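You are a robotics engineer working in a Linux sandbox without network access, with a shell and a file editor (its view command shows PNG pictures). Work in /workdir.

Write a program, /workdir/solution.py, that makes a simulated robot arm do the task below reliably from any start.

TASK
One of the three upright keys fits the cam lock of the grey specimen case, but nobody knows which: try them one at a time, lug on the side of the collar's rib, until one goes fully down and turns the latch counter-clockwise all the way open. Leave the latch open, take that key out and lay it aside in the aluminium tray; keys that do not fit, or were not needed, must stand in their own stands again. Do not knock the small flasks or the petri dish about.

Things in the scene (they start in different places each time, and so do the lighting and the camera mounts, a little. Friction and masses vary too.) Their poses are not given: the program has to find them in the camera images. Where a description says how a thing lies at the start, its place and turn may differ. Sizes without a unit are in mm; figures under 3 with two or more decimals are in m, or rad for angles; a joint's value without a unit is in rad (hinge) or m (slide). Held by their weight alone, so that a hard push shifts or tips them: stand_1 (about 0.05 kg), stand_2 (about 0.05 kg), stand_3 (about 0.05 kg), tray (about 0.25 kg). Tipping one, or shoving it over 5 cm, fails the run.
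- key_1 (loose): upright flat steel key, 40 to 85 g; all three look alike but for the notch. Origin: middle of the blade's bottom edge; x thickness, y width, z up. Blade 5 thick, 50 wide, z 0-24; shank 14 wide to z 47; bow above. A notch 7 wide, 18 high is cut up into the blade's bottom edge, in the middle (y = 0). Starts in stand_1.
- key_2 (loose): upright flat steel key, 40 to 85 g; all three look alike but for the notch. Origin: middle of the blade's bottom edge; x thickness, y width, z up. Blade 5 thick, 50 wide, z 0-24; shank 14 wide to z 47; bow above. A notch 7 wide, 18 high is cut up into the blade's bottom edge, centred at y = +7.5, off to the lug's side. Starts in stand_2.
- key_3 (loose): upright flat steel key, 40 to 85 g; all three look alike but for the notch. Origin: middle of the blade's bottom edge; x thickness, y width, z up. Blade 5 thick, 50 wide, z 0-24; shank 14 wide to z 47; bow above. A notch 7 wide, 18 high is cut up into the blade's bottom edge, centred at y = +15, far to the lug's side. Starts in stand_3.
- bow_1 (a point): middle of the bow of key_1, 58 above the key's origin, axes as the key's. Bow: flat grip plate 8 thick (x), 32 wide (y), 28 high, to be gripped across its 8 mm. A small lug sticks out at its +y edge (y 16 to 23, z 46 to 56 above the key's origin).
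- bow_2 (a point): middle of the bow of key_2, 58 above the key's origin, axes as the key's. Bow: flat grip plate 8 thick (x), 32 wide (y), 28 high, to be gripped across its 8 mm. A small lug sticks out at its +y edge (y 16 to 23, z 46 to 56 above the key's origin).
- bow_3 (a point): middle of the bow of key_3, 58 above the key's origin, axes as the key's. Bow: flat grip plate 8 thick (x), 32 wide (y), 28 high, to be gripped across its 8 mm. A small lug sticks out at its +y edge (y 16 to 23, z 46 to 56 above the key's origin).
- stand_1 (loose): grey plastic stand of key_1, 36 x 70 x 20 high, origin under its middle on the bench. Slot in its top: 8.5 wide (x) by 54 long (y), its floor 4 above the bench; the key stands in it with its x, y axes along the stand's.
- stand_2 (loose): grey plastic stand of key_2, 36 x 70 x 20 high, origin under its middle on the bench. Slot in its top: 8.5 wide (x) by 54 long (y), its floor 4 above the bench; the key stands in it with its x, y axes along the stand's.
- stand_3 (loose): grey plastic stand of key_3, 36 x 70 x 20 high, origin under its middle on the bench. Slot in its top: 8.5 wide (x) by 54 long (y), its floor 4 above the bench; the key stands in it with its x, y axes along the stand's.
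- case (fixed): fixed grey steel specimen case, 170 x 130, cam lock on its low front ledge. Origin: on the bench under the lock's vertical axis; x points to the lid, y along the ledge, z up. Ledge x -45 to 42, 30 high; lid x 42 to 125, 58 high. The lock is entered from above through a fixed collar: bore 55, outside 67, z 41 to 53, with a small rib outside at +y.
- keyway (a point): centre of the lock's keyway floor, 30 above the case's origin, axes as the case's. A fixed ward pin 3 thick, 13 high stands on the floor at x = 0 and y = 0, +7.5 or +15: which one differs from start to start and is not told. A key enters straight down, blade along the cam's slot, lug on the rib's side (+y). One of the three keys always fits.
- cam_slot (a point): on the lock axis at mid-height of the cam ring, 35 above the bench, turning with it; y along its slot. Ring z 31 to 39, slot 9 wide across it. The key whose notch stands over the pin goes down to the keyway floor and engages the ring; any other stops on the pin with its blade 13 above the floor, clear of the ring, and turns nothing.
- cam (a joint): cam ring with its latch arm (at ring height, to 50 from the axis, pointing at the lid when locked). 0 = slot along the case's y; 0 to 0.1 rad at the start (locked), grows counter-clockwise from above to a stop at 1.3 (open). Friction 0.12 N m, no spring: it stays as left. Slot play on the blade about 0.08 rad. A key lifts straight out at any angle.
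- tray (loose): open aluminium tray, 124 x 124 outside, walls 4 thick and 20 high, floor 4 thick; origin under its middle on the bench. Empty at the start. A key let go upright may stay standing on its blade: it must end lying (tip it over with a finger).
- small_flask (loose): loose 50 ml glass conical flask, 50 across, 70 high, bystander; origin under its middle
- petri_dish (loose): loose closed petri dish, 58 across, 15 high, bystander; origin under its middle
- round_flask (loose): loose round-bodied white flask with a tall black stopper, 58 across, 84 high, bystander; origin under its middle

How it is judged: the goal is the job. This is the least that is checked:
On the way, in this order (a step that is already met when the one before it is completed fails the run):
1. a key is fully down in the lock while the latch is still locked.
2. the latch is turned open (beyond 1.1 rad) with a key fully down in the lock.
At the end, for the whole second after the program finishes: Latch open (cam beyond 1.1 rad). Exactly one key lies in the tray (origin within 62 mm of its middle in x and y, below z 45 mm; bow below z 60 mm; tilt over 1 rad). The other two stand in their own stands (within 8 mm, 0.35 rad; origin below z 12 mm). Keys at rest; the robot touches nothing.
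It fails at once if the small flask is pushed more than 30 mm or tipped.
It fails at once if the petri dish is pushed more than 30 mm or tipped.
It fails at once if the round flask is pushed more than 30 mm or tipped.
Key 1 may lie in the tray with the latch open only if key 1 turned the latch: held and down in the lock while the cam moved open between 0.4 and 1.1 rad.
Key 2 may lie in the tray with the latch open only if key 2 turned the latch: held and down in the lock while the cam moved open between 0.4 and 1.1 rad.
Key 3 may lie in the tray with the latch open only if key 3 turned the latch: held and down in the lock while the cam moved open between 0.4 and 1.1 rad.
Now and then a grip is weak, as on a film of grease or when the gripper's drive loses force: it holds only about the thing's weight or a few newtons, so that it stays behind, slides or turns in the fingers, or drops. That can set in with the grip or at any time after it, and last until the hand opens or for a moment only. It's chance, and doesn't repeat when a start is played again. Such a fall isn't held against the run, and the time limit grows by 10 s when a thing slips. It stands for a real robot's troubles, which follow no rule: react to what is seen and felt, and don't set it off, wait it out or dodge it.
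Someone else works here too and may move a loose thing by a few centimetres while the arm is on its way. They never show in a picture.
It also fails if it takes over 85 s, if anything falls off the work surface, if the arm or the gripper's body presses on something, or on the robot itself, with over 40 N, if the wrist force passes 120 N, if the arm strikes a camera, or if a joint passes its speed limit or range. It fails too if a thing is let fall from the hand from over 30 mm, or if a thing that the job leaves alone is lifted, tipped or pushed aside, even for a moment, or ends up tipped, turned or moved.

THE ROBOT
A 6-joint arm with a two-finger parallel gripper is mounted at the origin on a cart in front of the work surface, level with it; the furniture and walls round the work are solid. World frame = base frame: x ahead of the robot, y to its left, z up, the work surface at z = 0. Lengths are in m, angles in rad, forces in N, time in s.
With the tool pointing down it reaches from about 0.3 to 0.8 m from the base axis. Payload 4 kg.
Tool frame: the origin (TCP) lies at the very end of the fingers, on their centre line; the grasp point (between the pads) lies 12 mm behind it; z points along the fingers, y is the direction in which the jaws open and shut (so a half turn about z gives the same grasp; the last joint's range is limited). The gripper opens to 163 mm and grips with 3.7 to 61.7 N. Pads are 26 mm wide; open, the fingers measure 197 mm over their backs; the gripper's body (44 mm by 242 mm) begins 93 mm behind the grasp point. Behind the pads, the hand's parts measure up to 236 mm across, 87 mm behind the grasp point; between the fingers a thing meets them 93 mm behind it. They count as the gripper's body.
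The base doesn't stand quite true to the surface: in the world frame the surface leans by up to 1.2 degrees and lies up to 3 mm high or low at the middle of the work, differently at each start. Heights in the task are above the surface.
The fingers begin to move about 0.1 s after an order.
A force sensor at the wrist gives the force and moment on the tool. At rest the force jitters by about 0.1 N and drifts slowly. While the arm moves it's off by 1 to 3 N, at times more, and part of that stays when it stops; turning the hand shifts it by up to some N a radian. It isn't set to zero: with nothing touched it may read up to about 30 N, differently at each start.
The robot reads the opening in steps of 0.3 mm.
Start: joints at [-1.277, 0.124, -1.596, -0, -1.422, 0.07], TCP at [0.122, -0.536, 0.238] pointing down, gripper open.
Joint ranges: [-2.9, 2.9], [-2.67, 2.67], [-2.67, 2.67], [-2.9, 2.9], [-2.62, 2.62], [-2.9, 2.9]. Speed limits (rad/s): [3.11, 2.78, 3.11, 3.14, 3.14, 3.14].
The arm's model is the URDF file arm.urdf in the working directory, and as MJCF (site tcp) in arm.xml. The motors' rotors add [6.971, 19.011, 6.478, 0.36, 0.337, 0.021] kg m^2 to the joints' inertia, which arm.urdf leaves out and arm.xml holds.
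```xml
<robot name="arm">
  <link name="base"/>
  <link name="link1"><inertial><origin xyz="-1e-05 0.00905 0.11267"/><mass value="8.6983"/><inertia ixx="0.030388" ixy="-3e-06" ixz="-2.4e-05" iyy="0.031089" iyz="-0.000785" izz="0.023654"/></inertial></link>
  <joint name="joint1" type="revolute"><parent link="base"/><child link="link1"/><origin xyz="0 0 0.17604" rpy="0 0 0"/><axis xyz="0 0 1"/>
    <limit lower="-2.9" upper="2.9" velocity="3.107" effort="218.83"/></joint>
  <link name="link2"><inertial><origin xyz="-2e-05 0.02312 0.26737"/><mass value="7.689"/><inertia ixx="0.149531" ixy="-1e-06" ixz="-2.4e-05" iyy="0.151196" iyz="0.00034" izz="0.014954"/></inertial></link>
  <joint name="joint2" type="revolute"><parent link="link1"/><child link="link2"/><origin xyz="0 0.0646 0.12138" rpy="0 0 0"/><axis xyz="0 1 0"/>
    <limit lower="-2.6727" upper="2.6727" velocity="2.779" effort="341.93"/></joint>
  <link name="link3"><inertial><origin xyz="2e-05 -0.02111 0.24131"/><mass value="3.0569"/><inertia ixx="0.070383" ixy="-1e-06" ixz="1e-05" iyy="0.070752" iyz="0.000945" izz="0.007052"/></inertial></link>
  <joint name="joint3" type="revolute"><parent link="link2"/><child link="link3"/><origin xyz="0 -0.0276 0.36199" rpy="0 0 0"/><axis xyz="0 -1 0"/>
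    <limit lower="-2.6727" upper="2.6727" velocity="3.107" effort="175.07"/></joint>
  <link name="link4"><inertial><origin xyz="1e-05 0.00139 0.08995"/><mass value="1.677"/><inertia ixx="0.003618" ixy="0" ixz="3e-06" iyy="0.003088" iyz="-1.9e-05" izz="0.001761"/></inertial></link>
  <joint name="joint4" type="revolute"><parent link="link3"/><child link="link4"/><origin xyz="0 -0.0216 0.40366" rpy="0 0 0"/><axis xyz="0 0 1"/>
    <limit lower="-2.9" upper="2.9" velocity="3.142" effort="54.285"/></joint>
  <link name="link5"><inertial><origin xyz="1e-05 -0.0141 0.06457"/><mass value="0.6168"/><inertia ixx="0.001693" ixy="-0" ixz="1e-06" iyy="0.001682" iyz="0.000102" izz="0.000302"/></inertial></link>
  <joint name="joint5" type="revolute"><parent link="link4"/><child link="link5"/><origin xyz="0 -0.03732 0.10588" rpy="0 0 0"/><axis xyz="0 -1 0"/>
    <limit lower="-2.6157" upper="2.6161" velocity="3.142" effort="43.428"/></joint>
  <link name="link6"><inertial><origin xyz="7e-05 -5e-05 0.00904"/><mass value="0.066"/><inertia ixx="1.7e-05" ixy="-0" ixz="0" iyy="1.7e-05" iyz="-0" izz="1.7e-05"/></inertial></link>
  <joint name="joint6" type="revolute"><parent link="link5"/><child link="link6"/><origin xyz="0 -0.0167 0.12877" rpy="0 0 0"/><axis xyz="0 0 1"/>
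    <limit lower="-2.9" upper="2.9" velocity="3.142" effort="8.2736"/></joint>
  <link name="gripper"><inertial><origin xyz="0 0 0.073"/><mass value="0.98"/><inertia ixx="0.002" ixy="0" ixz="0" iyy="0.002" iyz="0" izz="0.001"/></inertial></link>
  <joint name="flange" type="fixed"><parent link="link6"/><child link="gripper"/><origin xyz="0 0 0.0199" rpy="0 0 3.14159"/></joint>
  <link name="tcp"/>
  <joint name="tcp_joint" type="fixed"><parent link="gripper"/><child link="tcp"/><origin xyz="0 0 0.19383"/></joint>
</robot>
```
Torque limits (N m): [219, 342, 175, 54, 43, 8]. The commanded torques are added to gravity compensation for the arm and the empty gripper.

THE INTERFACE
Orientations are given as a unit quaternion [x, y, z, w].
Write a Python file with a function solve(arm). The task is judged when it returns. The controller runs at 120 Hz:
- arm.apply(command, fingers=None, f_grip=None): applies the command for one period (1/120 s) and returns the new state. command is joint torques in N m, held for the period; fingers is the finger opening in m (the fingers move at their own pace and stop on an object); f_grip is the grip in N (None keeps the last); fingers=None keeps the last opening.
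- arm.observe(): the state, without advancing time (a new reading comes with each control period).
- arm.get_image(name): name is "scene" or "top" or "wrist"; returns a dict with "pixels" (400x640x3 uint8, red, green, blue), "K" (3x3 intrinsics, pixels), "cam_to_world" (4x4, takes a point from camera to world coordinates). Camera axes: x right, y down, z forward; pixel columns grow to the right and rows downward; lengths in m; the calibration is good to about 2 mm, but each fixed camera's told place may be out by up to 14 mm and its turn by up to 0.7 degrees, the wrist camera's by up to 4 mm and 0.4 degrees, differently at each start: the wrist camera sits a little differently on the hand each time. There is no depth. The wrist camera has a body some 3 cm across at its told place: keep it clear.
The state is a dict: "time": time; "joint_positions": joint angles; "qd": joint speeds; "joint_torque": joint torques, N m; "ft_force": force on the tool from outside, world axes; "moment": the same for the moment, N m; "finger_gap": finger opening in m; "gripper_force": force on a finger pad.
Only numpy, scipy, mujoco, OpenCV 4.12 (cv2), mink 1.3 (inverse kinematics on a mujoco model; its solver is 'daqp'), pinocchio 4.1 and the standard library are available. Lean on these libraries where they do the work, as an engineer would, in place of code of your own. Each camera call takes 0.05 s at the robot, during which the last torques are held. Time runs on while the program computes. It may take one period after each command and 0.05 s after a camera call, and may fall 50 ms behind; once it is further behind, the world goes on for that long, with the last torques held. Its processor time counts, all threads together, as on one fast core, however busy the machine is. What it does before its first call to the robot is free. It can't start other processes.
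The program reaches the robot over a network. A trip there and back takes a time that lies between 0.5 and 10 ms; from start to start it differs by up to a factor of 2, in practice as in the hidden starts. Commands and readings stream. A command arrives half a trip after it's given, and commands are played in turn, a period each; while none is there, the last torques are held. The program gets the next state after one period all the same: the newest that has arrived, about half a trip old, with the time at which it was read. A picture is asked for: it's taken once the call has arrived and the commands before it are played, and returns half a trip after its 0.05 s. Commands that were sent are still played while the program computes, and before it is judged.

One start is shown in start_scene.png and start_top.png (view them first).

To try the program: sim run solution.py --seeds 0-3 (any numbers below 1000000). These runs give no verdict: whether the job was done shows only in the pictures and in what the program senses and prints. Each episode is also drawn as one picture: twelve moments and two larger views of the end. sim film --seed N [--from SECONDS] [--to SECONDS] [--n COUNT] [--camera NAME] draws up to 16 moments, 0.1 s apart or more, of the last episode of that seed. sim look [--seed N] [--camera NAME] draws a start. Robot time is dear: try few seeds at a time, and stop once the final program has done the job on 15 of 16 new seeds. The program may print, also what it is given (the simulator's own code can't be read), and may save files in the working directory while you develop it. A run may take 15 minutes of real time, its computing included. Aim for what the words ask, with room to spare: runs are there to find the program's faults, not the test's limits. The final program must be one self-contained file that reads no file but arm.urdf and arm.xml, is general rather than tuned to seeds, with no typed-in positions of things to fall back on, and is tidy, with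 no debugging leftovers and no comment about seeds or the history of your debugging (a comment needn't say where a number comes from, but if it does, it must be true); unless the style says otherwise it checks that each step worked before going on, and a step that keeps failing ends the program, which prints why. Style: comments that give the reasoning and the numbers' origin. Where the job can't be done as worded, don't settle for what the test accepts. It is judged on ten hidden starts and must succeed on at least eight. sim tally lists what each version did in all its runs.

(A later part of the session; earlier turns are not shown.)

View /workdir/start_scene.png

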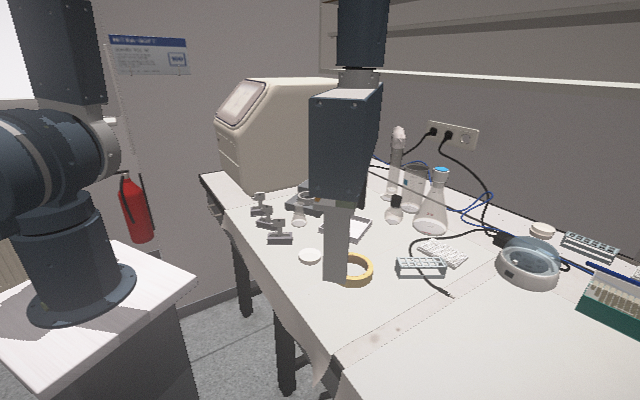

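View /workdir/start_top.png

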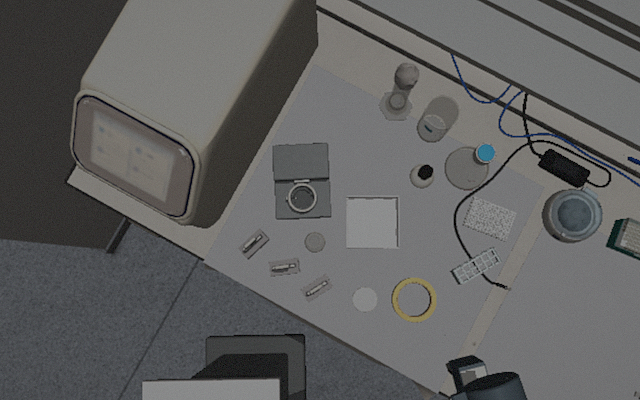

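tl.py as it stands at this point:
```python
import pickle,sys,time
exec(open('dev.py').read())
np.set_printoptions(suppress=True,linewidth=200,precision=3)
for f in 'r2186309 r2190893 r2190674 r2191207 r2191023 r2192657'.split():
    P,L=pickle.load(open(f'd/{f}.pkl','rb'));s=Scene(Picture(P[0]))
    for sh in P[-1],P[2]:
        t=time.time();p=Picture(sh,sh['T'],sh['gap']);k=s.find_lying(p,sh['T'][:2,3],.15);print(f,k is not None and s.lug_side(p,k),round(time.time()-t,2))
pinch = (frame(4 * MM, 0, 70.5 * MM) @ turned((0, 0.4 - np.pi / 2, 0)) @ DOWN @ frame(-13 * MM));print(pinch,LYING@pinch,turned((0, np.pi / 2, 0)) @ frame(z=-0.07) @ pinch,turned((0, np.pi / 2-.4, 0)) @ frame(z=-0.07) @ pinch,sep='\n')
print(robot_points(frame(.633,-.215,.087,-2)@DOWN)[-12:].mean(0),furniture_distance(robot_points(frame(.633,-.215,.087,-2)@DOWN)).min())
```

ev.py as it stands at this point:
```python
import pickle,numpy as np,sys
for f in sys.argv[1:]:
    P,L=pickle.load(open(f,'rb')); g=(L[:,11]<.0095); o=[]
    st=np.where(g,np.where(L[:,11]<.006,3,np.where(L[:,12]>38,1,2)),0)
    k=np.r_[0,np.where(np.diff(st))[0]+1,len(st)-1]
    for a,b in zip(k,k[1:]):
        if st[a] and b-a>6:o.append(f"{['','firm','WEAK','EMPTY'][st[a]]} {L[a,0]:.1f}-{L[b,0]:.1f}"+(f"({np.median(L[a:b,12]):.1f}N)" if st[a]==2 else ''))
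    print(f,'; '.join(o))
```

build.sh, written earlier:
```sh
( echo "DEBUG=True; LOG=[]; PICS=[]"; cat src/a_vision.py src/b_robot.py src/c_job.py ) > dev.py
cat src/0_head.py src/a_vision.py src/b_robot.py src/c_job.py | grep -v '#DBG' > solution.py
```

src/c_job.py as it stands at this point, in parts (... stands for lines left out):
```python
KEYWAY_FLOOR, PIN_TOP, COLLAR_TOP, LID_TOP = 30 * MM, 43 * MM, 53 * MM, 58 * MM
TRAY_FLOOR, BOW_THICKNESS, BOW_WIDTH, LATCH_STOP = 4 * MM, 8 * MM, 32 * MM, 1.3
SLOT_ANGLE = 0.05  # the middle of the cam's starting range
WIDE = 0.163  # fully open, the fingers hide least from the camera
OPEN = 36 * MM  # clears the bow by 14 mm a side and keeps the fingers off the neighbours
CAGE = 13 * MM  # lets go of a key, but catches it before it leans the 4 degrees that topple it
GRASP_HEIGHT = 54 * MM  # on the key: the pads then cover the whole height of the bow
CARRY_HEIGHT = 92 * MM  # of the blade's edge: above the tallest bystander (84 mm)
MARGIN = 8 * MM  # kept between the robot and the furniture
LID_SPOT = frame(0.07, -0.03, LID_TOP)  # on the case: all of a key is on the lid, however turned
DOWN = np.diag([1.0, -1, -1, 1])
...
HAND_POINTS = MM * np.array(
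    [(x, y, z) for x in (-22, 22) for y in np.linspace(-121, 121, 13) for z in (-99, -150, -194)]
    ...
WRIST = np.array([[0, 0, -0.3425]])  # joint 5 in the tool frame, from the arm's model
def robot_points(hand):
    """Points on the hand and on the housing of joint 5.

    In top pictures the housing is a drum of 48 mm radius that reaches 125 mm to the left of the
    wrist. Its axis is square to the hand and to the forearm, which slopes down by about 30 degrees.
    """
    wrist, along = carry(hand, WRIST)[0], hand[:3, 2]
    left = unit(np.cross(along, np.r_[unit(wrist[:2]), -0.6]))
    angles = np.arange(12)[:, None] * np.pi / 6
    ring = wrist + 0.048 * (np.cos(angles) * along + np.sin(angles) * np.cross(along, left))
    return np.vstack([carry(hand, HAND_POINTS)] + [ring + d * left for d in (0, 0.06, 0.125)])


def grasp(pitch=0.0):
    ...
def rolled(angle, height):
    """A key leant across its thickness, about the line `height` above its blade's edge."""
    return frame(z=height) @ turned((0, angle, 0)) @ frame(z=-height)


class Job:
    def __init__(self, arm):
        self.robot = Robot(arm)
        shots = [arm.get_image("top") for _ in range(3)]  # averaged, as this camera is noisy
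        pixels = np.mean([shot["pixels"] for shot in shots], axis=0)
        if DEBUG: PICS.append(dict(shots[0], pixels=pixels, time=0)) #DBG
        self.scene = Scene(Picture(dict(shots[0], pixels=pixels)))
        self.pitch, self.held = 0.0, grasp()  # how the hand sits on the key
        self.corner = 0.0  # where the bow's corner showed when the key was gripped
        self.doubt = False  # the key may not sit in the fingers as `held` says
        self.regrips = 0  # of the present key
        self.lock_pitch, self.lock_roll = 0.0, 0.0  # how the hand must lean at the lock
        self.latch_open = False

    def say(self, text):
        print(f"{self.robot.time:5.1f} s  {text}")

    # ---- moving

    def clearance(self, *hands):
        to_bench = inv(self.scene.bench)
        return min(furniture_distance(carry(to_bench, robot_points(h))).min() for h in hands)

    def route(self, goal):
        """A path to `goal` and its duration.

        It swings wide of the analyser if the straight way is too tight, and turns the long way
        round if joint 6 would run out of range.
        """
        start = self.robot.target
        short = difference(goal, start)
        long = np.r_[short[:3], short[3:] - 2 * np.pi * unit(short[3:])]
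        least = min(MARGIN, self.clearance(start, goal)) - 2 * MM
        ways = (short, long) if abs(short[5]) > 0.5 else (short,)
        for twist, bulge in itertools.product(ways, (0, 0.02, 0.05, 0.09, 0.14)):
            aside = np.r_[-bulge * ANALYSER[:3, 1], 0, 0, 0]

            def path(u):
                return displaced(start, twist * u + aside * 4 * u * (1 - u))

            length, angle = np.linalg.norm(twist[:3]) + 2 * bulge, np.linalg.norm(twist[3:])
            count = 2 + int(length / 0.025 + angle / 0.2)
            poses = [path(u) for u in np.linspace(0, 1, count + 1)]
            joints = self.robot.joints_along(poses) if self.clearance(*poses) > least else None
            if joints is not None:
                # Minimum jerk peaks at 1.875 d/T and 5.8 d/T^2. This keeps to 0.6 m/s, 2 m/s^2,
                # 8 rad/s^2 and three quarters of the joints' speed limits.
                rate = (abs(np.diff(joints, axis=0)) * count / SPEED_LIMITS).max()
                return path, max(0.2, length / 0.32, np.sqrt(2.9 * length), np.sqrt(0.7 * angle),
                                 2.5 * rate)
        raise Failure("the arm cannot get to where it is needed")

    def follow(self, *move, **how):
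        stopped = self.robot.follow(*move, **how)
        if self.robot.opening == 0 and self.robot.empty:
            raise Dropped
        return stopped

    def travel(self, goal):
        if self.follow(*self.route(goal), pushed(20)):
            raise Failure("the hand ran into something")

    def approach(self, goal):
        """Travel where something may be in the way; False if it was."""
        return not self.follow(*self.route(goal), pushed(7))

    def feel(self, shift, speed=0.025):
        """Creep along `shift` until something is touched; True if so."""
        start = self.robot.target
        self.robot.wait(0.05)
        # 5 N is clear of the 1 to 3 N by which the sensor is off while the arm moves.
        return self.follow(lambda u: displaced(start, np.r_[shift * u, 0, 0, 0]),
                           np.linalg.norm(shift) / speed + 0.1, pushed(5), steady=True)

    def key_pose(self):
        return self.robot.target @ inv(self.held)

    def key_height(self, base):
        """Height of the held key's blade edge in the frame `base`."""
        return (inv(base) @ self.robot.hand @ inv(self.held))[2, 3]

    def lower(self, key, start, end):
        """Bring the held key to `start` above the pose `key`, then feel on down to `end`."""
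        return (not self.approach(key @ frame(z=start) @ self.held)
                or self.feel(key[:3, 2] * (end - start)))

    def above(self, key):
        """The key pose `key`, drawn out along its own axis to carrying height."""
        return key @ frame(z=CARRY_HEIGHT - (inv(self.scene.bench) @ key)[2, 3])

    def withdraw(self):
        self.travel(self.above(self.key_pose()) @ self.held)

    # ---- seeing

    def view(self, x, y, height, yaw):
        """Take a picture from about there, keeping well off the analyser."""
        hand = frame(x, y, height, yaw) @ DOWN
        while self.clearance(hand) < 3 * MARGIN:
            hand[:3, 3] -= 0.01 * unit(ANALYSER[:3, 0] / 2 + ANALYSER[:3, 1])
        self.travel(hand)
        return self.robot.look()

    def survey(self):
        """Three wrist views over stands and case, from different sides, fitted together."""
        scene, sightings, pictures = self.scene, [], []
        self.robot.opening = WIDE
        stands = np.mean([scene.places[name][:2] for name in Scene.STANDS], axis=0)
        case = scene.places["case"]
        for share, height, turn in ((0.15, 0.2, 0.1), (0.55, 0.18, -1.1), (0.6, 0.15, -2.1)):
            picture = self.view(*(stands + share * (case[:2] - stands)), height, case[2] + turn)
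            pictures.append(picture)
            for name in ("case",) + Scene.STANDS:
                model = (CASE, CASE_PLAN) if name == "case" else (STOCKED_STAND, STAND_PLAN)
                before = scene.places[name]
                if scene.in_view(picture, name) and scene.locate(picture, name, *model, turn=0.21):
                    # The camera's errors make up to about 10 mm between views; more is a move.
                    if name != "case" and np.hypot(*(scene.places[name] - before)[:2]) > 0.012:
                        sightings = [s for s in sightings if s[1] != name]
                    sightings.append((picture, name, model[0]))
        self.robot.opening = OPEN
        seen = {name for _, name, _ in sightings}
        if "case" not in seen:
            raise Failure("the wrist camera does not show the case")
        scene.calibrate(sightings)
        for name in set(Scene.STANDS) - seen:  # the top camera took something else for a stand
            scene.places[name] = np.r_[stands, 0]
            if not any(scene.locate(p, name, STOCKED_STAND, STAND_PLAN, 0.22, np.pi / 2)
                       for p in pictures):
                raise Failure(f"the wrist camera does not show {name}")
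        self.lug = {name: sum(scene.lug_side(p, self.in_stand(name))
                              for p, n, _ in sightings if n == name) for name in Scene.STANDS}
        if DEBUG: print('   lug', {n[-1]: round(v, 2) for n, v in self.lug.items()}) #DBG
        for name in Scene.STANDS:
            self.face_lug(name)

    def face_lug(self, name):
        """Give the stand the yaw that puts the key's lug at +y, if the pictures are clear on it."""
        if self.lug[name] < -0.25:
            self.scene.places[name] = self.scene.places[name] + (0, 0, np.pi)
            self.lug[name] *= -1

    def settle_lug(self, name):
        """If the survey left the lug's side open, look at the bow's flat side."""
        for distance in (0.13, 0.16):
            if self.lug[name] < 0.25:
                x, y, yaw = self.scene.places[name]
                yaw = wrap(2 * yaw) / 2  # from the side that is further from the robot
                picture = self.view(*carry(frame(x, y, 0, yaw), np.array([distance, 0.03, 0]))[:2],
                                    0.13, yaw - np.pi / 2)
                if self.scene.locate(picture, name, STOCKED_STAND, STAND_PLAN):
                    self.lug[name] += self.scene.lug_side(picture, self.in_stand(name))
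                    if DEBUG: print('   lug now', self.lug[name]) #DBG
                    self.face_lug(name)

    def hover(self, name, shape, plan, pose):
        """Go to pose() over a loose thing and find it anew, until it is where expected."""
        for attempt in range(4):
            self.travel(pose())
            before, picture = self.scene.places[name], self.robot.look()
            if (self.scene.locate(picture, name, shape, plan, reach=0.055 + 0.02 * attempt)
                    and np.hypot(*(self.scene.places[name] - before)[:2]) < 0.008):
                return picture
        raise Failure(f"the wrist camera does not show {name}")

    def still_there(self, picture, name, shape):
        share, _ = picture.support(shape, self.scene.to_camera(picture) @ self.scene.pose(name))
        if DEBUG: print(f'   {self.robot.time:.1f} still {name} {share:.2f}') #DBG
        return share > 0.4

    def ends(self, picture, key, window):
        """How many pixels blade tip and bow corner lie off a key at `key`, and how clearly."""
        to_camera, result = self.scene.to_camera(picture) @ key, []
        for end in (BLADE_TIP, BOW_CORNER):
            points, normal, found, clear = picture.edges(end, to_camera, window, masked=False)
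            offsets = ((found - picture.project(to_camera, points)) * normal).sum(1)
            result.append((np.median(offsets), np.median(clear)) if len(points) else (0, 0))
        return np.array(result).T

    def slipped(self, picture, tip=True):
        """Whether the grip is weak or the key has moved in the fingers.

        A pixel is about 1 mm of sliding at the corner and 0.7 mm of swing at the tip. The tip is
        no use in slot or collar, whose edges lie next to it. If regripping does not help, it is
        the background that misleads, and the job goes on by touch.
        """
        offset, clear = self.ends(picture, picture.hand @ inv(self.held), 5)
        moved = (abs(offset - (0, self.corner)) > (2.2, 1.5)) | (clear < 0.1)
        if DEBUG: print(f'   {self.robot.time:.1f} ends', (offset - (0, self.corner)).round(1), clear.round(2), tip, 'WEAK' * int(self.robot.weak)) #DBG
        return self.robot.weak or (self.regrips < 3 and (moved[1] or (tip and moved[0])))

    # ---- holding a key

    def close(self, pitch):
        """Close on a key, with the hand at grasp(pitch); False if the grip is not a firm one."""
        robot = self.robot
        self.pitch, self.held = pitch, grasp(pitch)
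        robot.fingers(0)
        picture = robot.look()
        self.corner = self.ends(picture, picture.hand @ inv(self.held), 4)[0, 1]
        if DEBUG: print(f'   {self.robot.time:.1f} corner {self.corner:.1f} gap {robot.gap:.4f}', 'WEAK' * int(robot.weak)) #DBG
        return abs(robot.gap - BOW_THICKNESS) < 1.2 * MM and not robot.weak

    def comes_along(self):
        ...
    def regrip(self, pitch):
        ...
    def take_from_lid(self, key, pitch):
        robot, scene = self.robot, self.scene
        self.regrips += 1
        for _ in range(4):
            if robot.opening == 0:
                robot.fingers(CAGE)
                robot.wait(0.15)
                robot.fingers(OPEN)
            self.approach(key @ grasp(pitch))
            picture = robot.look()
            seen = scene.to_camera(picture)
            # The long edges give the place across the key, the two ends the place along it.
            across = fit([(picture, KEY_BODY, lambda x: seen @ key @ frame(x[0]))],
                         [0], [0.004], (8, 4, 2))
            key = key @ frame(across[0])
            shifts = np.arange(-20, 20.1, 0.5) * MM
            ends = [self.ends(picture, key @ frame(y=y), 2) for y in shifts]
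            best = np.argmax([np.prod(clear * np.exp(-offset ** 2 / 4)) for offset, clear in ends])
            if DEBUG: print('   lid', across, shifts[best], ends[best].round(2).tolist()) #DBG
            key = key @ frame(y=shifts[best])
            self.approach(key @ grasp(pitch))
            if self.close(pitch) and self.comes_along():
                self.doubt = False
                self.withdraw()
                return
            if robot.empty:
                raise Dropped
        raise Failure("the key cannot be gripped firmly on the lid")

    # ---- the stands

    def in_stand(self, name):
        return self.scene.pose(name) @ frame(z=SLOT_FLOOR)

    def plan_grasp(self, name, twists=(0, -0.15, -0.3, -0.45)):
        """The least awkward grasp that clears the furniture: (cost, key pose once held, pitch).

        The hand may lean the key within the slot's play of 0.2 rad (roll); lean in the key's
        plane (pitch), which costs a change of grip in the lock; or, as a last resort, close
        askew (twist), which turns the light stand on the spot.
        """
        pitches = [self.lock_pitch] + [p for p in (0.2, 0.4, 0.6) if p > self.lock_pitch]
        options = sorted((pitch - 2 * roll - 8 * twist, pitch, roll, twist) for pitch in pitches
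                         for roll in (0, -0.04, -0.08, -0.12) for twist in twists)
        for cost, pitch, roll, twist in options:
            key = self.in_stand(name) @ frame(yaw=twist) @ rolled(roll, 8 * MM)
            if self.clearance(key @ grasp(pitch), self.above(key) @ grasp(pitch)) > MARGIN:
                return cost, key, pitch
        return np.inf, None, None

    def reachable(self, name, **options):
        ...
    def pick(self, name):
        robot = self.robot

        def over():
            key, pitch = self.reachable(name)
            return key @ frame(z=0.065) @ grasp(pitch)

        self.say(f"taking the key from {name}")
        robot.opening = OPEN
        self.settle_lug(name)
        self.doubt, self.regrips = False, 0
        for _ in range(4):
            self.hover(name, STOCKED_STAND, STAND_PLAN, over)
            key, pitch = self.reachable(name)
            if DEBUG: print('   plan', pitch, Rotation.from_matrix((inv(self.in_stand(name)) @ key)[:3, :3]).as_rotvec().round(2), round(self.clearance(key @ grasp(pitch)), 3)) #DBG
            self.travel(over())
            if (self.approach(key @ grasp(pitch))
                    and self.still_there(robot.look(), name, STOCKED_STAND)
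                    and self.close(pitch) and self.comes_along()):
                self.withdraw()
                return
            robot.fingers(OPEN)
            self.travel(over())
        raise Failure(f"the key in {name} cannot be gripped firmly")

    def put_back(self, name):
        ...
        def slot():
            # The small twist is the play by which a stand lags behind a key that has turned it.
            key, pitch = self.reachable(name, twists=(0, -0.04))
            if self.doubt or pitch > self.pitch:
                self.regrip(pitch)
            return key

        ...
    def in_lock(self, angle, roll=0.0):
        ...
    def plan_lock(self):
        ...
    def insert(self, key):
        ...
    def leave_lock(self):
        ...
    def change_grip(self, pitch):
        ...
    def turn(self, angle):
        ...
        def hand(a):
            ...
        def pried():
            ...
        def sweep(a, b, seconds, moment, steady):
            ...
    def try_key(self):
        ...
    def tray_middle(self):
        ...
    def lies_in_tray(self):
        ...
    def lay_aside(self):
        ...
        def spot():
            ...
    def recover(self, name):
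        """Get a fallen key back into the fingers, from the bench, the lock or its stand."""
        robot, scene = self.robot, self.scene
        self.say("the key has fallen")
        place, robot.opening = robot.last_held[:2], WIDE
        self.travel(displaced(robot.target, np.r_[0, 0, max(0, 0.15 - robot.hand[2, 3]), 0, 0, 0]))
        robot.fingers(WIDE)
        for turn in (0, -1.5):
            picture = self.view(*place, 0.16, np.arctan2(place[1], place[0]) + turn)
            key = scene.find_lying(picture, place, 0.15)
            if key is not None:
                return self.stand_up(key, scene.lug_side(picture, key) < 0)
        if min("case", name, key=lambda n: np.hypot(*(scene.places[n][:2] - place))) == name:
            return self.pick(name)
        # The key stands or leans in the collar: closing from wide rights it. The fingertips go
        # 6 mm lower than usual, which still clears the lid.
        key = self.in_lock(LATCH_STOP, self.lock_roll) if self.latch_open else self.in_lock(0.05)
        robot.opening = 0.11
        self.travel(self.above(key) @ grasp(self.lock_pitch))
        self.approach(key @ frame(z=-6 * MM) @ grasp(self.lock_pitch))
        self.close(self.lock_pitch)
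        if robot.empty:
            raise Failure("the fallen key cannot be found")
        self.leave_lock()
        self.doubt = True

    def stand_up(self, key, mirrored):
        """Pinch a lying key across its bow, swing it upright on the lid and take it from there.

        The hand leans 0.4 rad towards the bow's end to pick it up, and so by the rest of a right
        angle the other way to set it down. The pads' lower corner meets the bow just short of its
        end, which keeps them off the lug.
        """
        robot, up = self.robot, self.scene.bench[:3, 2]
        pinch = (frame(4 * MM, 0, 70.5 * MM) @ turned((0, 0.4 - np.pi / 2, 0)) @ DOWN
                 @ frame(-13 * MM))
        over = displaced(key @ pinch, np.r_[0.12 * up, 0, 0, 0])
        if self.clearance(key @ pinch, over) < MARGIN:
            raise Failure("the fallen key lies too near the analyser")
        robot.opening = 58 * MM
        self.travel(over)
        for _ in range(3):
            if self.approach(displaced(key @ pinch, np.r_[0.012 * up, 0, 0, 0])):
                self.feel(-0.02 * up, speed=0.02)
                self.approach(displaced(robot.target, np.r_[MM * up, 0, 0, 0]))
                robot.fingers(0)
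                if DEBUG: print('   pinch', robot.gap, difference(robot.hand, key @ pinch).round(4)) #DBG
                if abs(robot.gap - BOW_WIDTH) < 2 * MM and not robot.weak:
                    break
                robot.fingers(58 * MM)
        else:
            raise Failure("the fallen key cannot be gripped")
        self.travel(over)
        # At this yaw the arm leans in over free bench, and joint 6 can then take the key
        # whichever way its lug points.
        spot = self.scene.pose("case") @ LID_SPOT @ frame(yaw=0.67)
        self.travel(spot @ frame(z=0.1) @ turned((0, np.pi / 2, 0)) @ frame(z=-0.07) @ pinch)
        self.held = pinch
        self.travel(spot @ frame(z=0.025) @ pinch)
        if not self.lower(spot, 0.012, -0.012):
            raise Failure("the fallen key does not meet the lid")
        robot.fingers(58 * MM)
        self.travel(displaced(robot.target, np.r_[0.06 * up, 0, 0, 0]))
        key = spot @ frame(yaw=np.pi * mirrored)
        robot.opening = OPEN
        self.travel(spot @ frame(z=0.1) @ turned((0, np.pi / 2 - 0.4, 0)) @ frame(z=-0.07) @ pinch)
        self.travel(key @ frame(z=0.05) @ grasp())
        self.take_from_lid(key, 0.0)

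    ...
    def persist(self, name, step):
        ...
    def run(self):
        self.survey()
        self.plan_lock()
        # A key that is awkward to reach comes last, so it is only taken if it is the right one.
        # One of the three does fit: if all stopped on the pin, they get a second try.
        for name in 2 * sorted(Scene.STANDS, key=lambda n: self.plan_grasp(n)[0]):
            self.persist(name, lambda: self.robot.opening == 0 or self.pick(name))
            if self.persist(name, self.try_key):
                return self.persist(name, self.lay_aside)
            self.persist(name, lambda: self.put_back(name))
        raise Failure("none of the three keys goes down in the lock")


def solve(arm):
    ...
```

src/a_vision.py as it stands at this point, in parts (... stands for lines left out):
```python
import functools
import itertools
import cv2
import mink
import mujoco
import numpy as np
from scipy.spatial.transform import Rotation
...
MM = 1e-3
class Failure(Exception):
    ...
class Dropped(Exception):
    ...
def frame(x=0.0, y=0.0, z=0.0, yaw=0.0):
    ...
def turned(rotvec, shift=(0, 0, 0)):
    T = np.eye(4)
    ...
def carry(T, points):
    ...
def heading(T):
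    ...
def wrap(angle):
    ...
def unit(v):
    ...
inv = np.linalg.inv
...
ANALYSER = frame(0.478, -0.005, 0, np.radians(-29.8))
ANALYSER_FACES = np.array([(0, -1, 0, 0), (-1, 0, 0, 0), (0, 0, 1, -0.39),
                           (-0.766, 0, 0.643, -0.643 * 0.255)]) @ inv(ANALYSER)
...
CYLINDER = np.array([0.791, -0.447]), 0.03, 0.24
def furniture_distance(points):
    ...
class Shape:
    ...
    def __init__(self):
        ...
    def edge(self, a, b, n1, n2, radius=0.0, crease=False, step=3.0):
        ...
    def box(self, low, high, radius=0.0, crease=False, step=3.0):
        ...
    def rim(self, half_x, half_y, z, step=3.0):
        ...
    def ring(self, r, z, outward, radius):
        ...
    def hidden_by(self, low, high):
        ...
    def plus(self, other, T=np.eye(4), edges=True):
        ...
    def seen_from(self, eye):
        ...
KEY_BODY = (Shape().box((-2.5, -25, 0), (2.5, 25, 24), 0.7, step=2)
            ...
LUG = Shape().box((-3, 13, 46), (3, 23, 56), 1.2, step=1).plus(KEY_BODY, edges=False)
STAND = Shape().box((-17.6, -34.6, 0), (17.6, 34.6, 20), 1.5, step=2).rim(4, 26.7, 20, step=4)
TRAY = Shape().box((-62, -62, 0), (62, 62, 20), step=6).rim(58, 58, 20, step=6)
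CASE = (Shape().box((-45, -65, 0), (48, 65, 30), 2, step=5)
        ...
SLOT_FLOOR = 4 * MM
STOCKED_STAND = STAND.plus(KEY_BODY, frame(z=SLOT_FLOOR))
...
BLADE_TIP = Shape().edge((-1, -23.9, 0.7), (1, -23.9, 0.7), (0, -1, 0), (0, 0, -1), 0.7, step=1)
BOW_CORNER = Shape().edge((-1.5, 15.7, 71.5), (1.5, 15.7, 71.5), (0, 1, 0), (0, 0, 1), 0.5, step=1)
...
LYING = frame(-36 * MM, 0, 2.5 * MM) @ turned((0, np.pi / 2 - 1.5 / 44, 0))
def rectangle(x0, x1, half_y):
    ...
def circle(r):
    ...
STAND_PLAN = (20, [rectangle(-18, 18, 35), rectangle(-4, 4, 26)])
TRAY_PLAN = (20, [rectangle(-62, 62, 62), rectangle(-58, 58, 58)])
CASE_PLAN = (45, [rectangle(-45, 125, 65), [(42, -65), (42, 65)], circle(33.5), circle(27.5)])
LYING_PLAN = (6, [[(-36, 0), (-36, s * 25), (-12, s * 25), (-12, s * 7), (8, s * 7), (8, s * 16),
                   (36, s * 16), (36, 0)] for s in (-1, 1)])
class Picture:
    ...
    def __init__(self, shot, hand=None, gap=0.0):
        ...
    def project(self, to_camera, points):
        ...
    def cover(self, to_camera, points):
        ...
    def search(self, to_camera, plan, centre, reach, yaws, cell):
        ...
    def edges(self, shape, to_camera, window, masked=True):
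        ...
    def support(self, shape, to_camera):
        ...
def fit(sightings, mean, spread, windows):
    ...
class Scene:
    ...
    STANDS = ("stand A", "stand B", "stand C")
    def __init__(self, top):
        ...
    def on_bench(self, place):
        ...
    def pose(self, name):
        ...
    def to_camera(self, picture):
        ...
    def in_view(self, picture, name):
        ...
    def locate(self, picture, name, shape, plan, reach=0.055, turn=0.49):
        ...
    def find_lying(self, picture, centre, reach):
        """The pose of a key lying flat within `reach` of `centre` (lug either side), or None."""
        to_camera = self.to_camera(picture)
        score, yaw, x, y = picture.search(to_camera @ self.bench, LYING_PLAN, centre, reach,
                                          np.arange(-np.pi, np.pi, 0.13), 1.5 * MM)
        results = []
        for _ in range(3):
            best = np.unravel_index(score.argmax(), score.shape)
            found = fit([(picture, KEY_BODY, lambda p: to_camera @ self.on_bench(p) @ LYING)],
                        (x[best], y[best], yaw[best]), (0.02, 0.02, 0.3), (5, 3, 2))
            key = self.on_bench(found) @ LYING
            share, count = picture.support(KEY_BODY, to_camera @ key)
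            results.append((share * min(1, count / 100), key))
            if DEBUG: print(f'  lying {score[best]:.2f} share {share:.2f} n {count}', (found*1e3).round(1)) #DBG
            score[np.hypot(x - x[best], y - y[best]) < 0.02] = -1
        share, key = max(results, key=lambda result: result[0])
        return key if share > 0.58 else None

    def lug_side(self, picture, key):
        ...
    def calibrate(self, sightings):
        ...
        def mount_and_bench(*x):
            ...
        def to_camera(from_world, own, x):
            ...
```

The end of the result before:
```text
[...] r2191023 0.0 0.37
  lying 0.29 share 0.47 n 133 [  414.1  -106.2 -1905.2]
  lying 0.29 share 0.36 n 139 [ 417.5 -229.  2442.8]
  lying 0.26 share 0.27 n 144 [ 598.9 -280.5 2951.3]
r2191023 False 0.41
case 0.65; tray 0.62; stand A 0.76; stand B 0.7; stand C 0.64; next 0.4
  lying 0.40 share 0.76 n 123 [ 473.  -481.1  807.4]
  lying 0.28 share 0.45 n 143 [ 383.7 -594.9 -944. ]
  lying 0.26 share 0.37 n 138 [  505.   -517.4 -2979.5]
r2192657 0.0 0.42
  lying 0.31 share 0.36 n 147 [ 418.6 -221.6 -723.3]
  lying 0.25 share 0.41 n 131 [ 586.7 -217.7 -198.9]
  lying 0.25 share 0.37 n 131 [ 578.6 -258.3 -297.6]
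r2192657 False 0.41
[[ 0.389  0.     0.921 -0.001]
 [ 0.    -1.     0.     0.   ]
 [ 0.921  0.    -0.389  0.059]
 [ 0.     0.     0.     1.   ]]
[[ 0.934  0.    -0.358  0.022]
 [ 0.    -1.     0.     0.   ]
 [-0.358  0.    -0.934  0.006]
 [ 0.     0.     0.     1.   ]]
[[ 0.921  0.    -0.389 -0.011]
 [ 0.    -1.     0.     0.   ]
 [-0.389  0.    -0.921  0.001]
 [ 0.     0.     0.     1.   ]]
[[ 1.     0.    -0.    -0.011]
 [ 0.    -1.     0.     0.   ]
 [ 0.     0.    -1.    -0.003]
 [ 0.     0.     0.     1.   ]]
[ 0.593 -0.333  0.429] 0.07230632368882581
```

```bash
cd /workdir; python - <<'E'
s=open('/workdir/src/c_job.py').read()
s=s.replace("np.cross(along, np.r_[unit(wrist[:2]), -0.6])","np.cross(np.r_[unit(wrist[:2]), -0.6], along)")
s=s.replace('''            if key is not None:
                return self.stand_up(key, scene.lug_side(picture, key) < 0)
''','''            if key is not None:
                middle = (inv(scene.pose("tray")) @ key @ (0, 0, 0.036, 1))[:2]
                self.laid_aside = self.latch_open and abs(middle).max() < 0.04
                return None if self.laid_aside else self.stand_up(key, scene.lug_side(picture, key))
''')
s=s.replace("def stand_up(self, key, mirrored):","def stand_up(self, key, lug):")
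s=s.replace('''        robot.opening = 58 * MM
        self.travel(over)
''','''        robot.opening = 58 * MM
        self.travel(over)
        lug += self.scene.lug_side(robot.look(), key)
        if DEBUG: print('   lying lug', lug) #DBG
''').replace("np.pi * mirrored","np.pi * (lug < 0)")
s=s.replace("        self.latch_open = False\n","        self.lug = {}  # per stand, the pictures' evidence that the lug is at its +y end\n        self.latch_open = self.laid_aside = False\n")
s=s.replace('''        for _ in range(4):
            self.hover("tray"''','''        if self.laid_aside:
            return
        for _ in range(4):
            self.hover("tray"''')
s=s.replace('''            self.persist(name, lambda: self.robot.opening == 0 or self.pick(name))
''','''            self.persist(name, lambda: self.pick(name))
''').replace('''        self.say(f"taking the key from {name}")
''','''        if robot.opening == 0:  # it fell on the way up and has been fetched already
            return
        self.say(f"taking the key from {name}")
''')
open('/workdir/src/c_job.py','w').write(s)
s=open('/workdir/src/a_vision.py').read()
s=s.replace("return key if share > 0.58 else None","return key if share > 0.63 else None  # lying keys reach 0.7 or more, other things 0.55")
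open('/workdir/src/a_vision.py','w').write(s)
E
sh build.sh; python tl.py | tail -1;  sed -i 's/key=lambda n: self.plan_grasp(n)\[0\]/key=lambda n: -min(99,self.plan_grasp(n)[0])/' dev.py; sim run dev.py --seeds 17,28,31 | tee out.txt | grep -v "calib\|score"; python ev.py $(grep -o 'd/r.*pkl' out.txt)
```

```text
[ 0.673 -0.097  0.429] -0.008500000000000008
seed 17: ran (26.91 s, 1.63 s of it while the program computed)
  peaks (forces smoothed over 0.04 s; joint_speed as a share of its limit): {'wrist_N': 5.14, 'joint_speed': 0.75}
  printed:
    case 0.64; tray 0.66; stand A 0.69; stand B 0.69; stand C 0.61; next 0.37
       lug {'A': 0.61, 'B': 0.92, 'C': 0.2}
       lock plan 0.06 -0.02
      4.8 s  taking the key from stand C
       lug now 0.9870519567103613
       plan 0.6 [ 0.   -0.   -0.45] 0.014
       8.0 still stand C 0.78
       8.5 corner -0.4 gap 0.0076 
       8.8 ends [-1. -0.] [0.31 0.96] False 
       10.2 ends [-1.6  0. ] [0.97 0.95] True 
       11.5 ends [-4.8 -0. ] [0.27 0.94] False 
       height 0.030726079699576726
       13.7 corner -0.6 gap 0.0076 
       stop True 1.407 gap 0.0076
     15.8 s  the key went down and turned the latch to its stop
       16.1 ends [0.3 2.1] [0.92 0.  ] False 
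     16.1 s  the key does not come along
       16.9 corner 1.5 gap 0.0079 WEAK
       17.3 ends [-1.4 -5.1] [0.99 0.  ] False WEAK
     17.3 s  the key does not come along
       18.3 corner -1.6 gap 0.0076 
       18.6 ends [-2.   0.5] [0.97 0.  ] False 
     18.6 s  the key does not come along
       19.6 corner -1.0 gap 0.0076 
       23.4 still tray 0.80
      lying 0.52 share 0.84 n 138 [ 478.9 -507.4  817.4]
      lying 0.27 share 0.36 n 143 [  456.   -466.8 -1725. ]
      lying 0.26 share 0.37 n 137 [ 519.9 -459.4 2990.9]
     25.5 s  the key lies in the tray
    d/r2198633.pkl
seed 28: ran (36.23 s, 1.43 s of it while the program computed)
  peaks (forces smoothed over 0.04 s; joint_speed as a share of its limit): {'wrist_N': 6.25, 'joint_speed': 0.75}
  printed:
    case 0.73; tray 0.64; stand A 0.68; stand B 0.66; stand C 0.61; next 0.38
       lug {'A': 0.98, 'B': 1.13, 'C': 1.09}
       lock plan 0.12 -0.16
      4.6 s  taking the key from stand A
       plan 0.2 [-0.   -0.12 -0.  ] 0.008
       7.5 still stand A 0.83
       8.0 corner -1.7 gap 0.0076 
       8.3 ends [-1.9  0.2] [0.9  0.94] False 
       9.8 ends [-0.8  0.9] [0.97 0.98] True 
       height 0.04311291022814869
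       11.2 ends [1.  0.5] [0.95 0.91] False 
       11.7 ends [-0.8  0.9] [0.97 0.98] True 
     11.7 s  the key stops on the ward pin
       12.7 ends [-0.8 -0.4] [0.53 0.96] True 
     12.7 s  standing the key on the lid to grip it anew
       lid [0.00029832] 0.0015 [[0.61, 0.1], [0.94, 0.95]]
       17.0 corner -0.9 gap 0.0076 
       17.3 ends [-0.1 -0. ] [0.95 0.98] False 
       stand True -0.0
       20.1 ends [-2.5 -0.1] [0.54 0.82] False 
       20.1 still stand A 0.91
     21.1 s  the key is back in stand A
     21.1 s  taking the key from stand B
       plan 0.12 [-0. -0.  0.] 0.197
       22.8 still stand B 0.86
       23.3 corner -0.2 gap 0.0076 
       23.7 ends [-0.7 -0. ] [0.94 0.99] False 
       25.3 ends [ 0.2 -0.3] [0.87 0.85] True 
       26.6 ends [-3.4  0.6] [0.91 0.93] False 
       height 0.030209594113729046
       stop True 1.395 gap 0.0076
     29.3 s  the key went down and turned the latch to its stop
       29.6 ends [ 1.5 -0.1] [0.76 0.99] False 
       32.6 still tray 0.79
      lying 0.49 share 0.83 n 138 [ 546.6 -435.   945.3]
      lying 0.26 share 0.34 n 137 [ 528.7 -388.5  189.8]
      lying 0.25 share 0.35 n 144 [  591.9  -395.8 -1437.5]
     34.8 s  the key lies in the tray
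    d/r2198855.pkl
seed 31: ran (15.22 s, 3.22 s of it while the program computed)
  peaks (forces smoothed over 0.04 s; joint_speed as a share of its limit): {'wrist_N': 4.42, 'joint_speed': 0.75}; upsets: ['tray was moved 18 mm at 2.7 s']
  printed:
    case 0.68; tray 0.62; stand A 0.67; stand B 0.65; stand C 0.59; next 0.32
       lug {'A': 0.94, 'B': 0, 'C': 0}
       lock plan 0 0.0
      4.3 s  taking the key from stand C
       lug now 0.27796070916312077
       plan 0.6 [-0.01 -0.12 -0.15] 0.012
       9.6 still stand C 0.83
       10.1 corner 0.5 gap 0.0076 
       10.4 ends [-0. -0.] [0.13 0.86] False 
       12.1 ends [-1.8  0. ] [0.61 0.99] True 
       height 0.043743951250221576
       13.4 ends [-0.  0.] [0.37 0.99] False 
       13.9 ends [-1.2 -0. ] [0.54 0.99] True 
     13.9 s  the key stops on the ward pin
    Stopped: the analyser leaves the hand no room at stand C
    d/r2198419.pkl
seed 17 drawn, picture: /workdir/pics/film_20_17.png
seed 28 drawn, picture: /workdir/pics/film_20_28.png
seed 31 drawn, picture: /workdir/pics/film_20_31.png
3 run
d/r2198633.pkl firm 8.3-12.1; firm 13.5-15.6; WEAK 15.6-15.9(3.3N); firm 15.9-16.4; firm 16.7-16.9; WEAK 16.9-17.8(6.4N); firm 18.1-19.1; firm 19.4-23.5
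d/r2198855.pkl firm 7.8-15.0; firm 16.8-20.2; firm 23.1-32.8
d/r2198419.pkl firm 9.9-13.9
```

```bash
cd /workdir; python - <<'E'
s=open('/workdir/src/c_job.py').read()
i=s.index('    def survey(self)'); j=s.index('        self.lug = {name: sum')
s=s[:i]+'''    def survey(self):
        """Wrist views over stands and case, from different sides, fitted together."""
        scene, sightings, pictures = self.scene, [], []

        def take(x, y, height, yaw):
            picture = self.view(x, y, height, yaw)
            pictures.append(picture)
            for name in ("case",) + Scene.STANDS:
                model = (CASE, CASE_PLAN) if name == "case" else (STOCKED_STAND, STAND_PLAN)
                before = scene.places[name]
                if scene.in_view(picture, name) and scene.locate(picture, name, *model, turn=0.21):
                    # The camera's errors make up to about 10 mm between views; more is a move.
                    if name != "case" and np.hypot(*(scene.places[name] - before)[:2]) > 0.012:
                        sightings[:] = [s for s in sightings if s[1] != name]
                    sightings.append((picture, name, model[0]))

        def unseen(name):
            return all(n != name for _, n, _ in sightings)

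        self.robot.opening = WIDE
        stands = np.mean([scene.places[name][:2] for name in Scene.STANDS], axis=0)
        case = scene.places["case"]
        for share, height, turn in ((0.05, 0.21, 0.1), (0.5, 0.18, -1.1), (0.6, 0.15, -2.1)):
            take(*(stands + share * (case[:2] - stands)), height, case[2] + turn)
        for name in filter(unseen, scene.places):
            if name != "tray":
                take(*scene.places[name][:2], 0.16, case[2] - 1.5)
        self.robot.opening = OPEN
        if unseen("case"):
            raise Failure("the wrist camera does not show the case")
        scene.calibrate(sightings)
        for name in filter(unseen, Scene.STANDS):  # the top camera took something else for it
            scene.places[name] = np.r_[stands, 0]
            if not any(scene.locate(p, name, STOCKED_STAND, STAND_PLAN, 0.22, np.pi / 2)
                       for p in pictures):
                raise Failure(f"the wrist camera does not show {name}")
'''+s[j:]
i=s.index('    def slipped('); j=s.index('    # ---- holding')
s=s[:i]+'''    def slipped(self, picture, tip=True):
        """Whether the grip is weak or the key has moved in the fingers.

        An end has moved if it shows elsewhere; if it shows nowhere, it only lacks contrast. A
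        pixel is about 1 mm of sliding at the corner and 0.7 mm of swing at the tip. The tip is no
        use in slot or collar, whose edges lie next to it. If regripping does not help, it is the
        background that misleads, and the job goes on by touch.
        """
        key = picture.hand @ inv(self.held)
        offset, clear = self.ends(picture, key, 4)
        in_place = (abs(offset - (0, self.corner)) < (2.4, 1.5)) & (clear > 0.1)
        moved = ~in_place & (self.ends(picture, key, 14)[1] > 0.3)
        if DEBUG: print(f'   {self.robot.time:.1f} ends', (offset - (0, self.corner)).round(1), clear.round(2), moved * 1, tip, 'WEAK' * int(self.robot.weak)) #DBG
        return self.robot.weak or (self.regrips < 3 and (moved[1] or (tip and moved[0])))

'''+s[j:]
s=s.replace('''        self.corner = self.ends(picture, picture.hand @ inv(self.held), 4)[0, 1]
''','''        offset, clear = self.ends(picture, picture.hand @ inv(self.held), 4)
        self.corner = offset[1] if clear[1] > 0.1 else 0.0
''')
s=s.replace("def plan_grasp(self, name, twists=(0, -0.15, -0.3, -0.45)):","def plan_grasp(self, name, twists=(0, -0.15, -0.3, -0.45), margin=MARGIN):")
s=s.replace("self.above(key) @ grasp(pitch)) > MARGIN:","self.above(key) @ grasp(pitch)) > margin:")
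s=s.replace('''            # The small twist is the play by which a stand lags behind a key that has turned it.
            key, pitch = self.reachable(name, twists=(0, -0.04))
''','''            # The small twist lies within the slot's play. The hand has been here before, so half
            # the margin will do.
            key, pitch = self.reachable(name, twists=(0, -0.04), margin=MARGIN / 2)
''')
s=s.replace('''                    and self.close(pitch) and self.comes_along()):
                self.withdraw()
                return
            robot.fingers(OPEN)''','''                    and self.close(pitch) and self.comes_along()):
                twist = heading(inv(self.in_stand(name)) @ key)
                if twist < -0.1:  # the stand has turned along, less the slot's play
                    self.scene.places[name] = self.scene.places[name] + (0, 0, twist + 0.06)
                self.withdraw()
                return
            robot.fingers(OPEN)''')
open('/workdir/src/c_job.py','w').write(s)
E
sh build.sh; cat > inject.py <<'E'
_try=Job.try_key; STAGE=[SIGN]
def try_key(self):
    r=self.robot
    if STAGE:
        s=STAGE.pop()
        if s==0:   # let go on the pin and push it over
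            key=self.scene.pose('case')@frame(yaw=.05); self.travel(self.above(key)@self.held); print('stage',self.insert(key)); k=self.key_pose()
            r.fingers(.09); self.approach(k@frame(-.055)@self.held);self.approach(k@self.held); self.withdraw(); r.look(); r.fingers(0)
        else:
            k=self.scene.on_bench((.48,-.19,.3))@frame(-.034*s); self.travel(self.above(k)@self.held); self.lower(k,.008,-.006); r.fingers(.03)
            for x,z in((.025,-.008),(.06,-.008)): self.approach(k@frame(x*s,0,z)@self.held)
            self.withdraw(); r.fingers(0)
        raise Dropped
    return _try(self)
Job.try_key=try_key
E
(cat dev.py; sed 's/SIGN/0,1/' inject.py) > probe.py; sim run probe.py --seeds 10 | tee out.txt | grep -v "calib\|score"; python ev.py $(grep -o 'd/r.*pkl' out.txt)
```

```text
seed 10: ran (14.73 s, 1.3 s of it while the program computed)
  peaks (forces smoothed over 0.04 s; joint_speed as a share of its limit): {'wrist_N': 7.05, 'joint_speed': 0.74}
  printed:
    case 0.71; tray 0.56; stand A 0.68; stand B 0.64; stand C 0.6; next 0.32
       lug {'A': 1.04, 'B': 1.38, 'C': 1.04}
       lock plan 0 0.0
      4.7 s  taking the key from stand A
       plan 0 [ 0. -0. -0.] 0.053
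       6.5 still stand A 0.88
       7.0 corner -0.3 gap 0.0076 
       7.4 ends [0.4 0. ] [0.97 0.99] [0 0] False 
     11.2 s  the key has fallen
      lying 0.52 share 0.79 n 142 [ 477.8 -189.8  304.3]
      lying 0.36 share 0.51 n 121 [  380.2  -162.5 -1575.9]
      lying 0.26 share 0.40 n 115 [ 631.1 -227.9 -272.8]
    Stopped: the fallen key lies too near the analyser
    d/r2199679.pkl
seed 10 drawn, picture: /workdir/pics/film_21_10.png
1 run
d/r2199679.pkl firm 6.8-9.3; EMPTY 11.0-11.3
```

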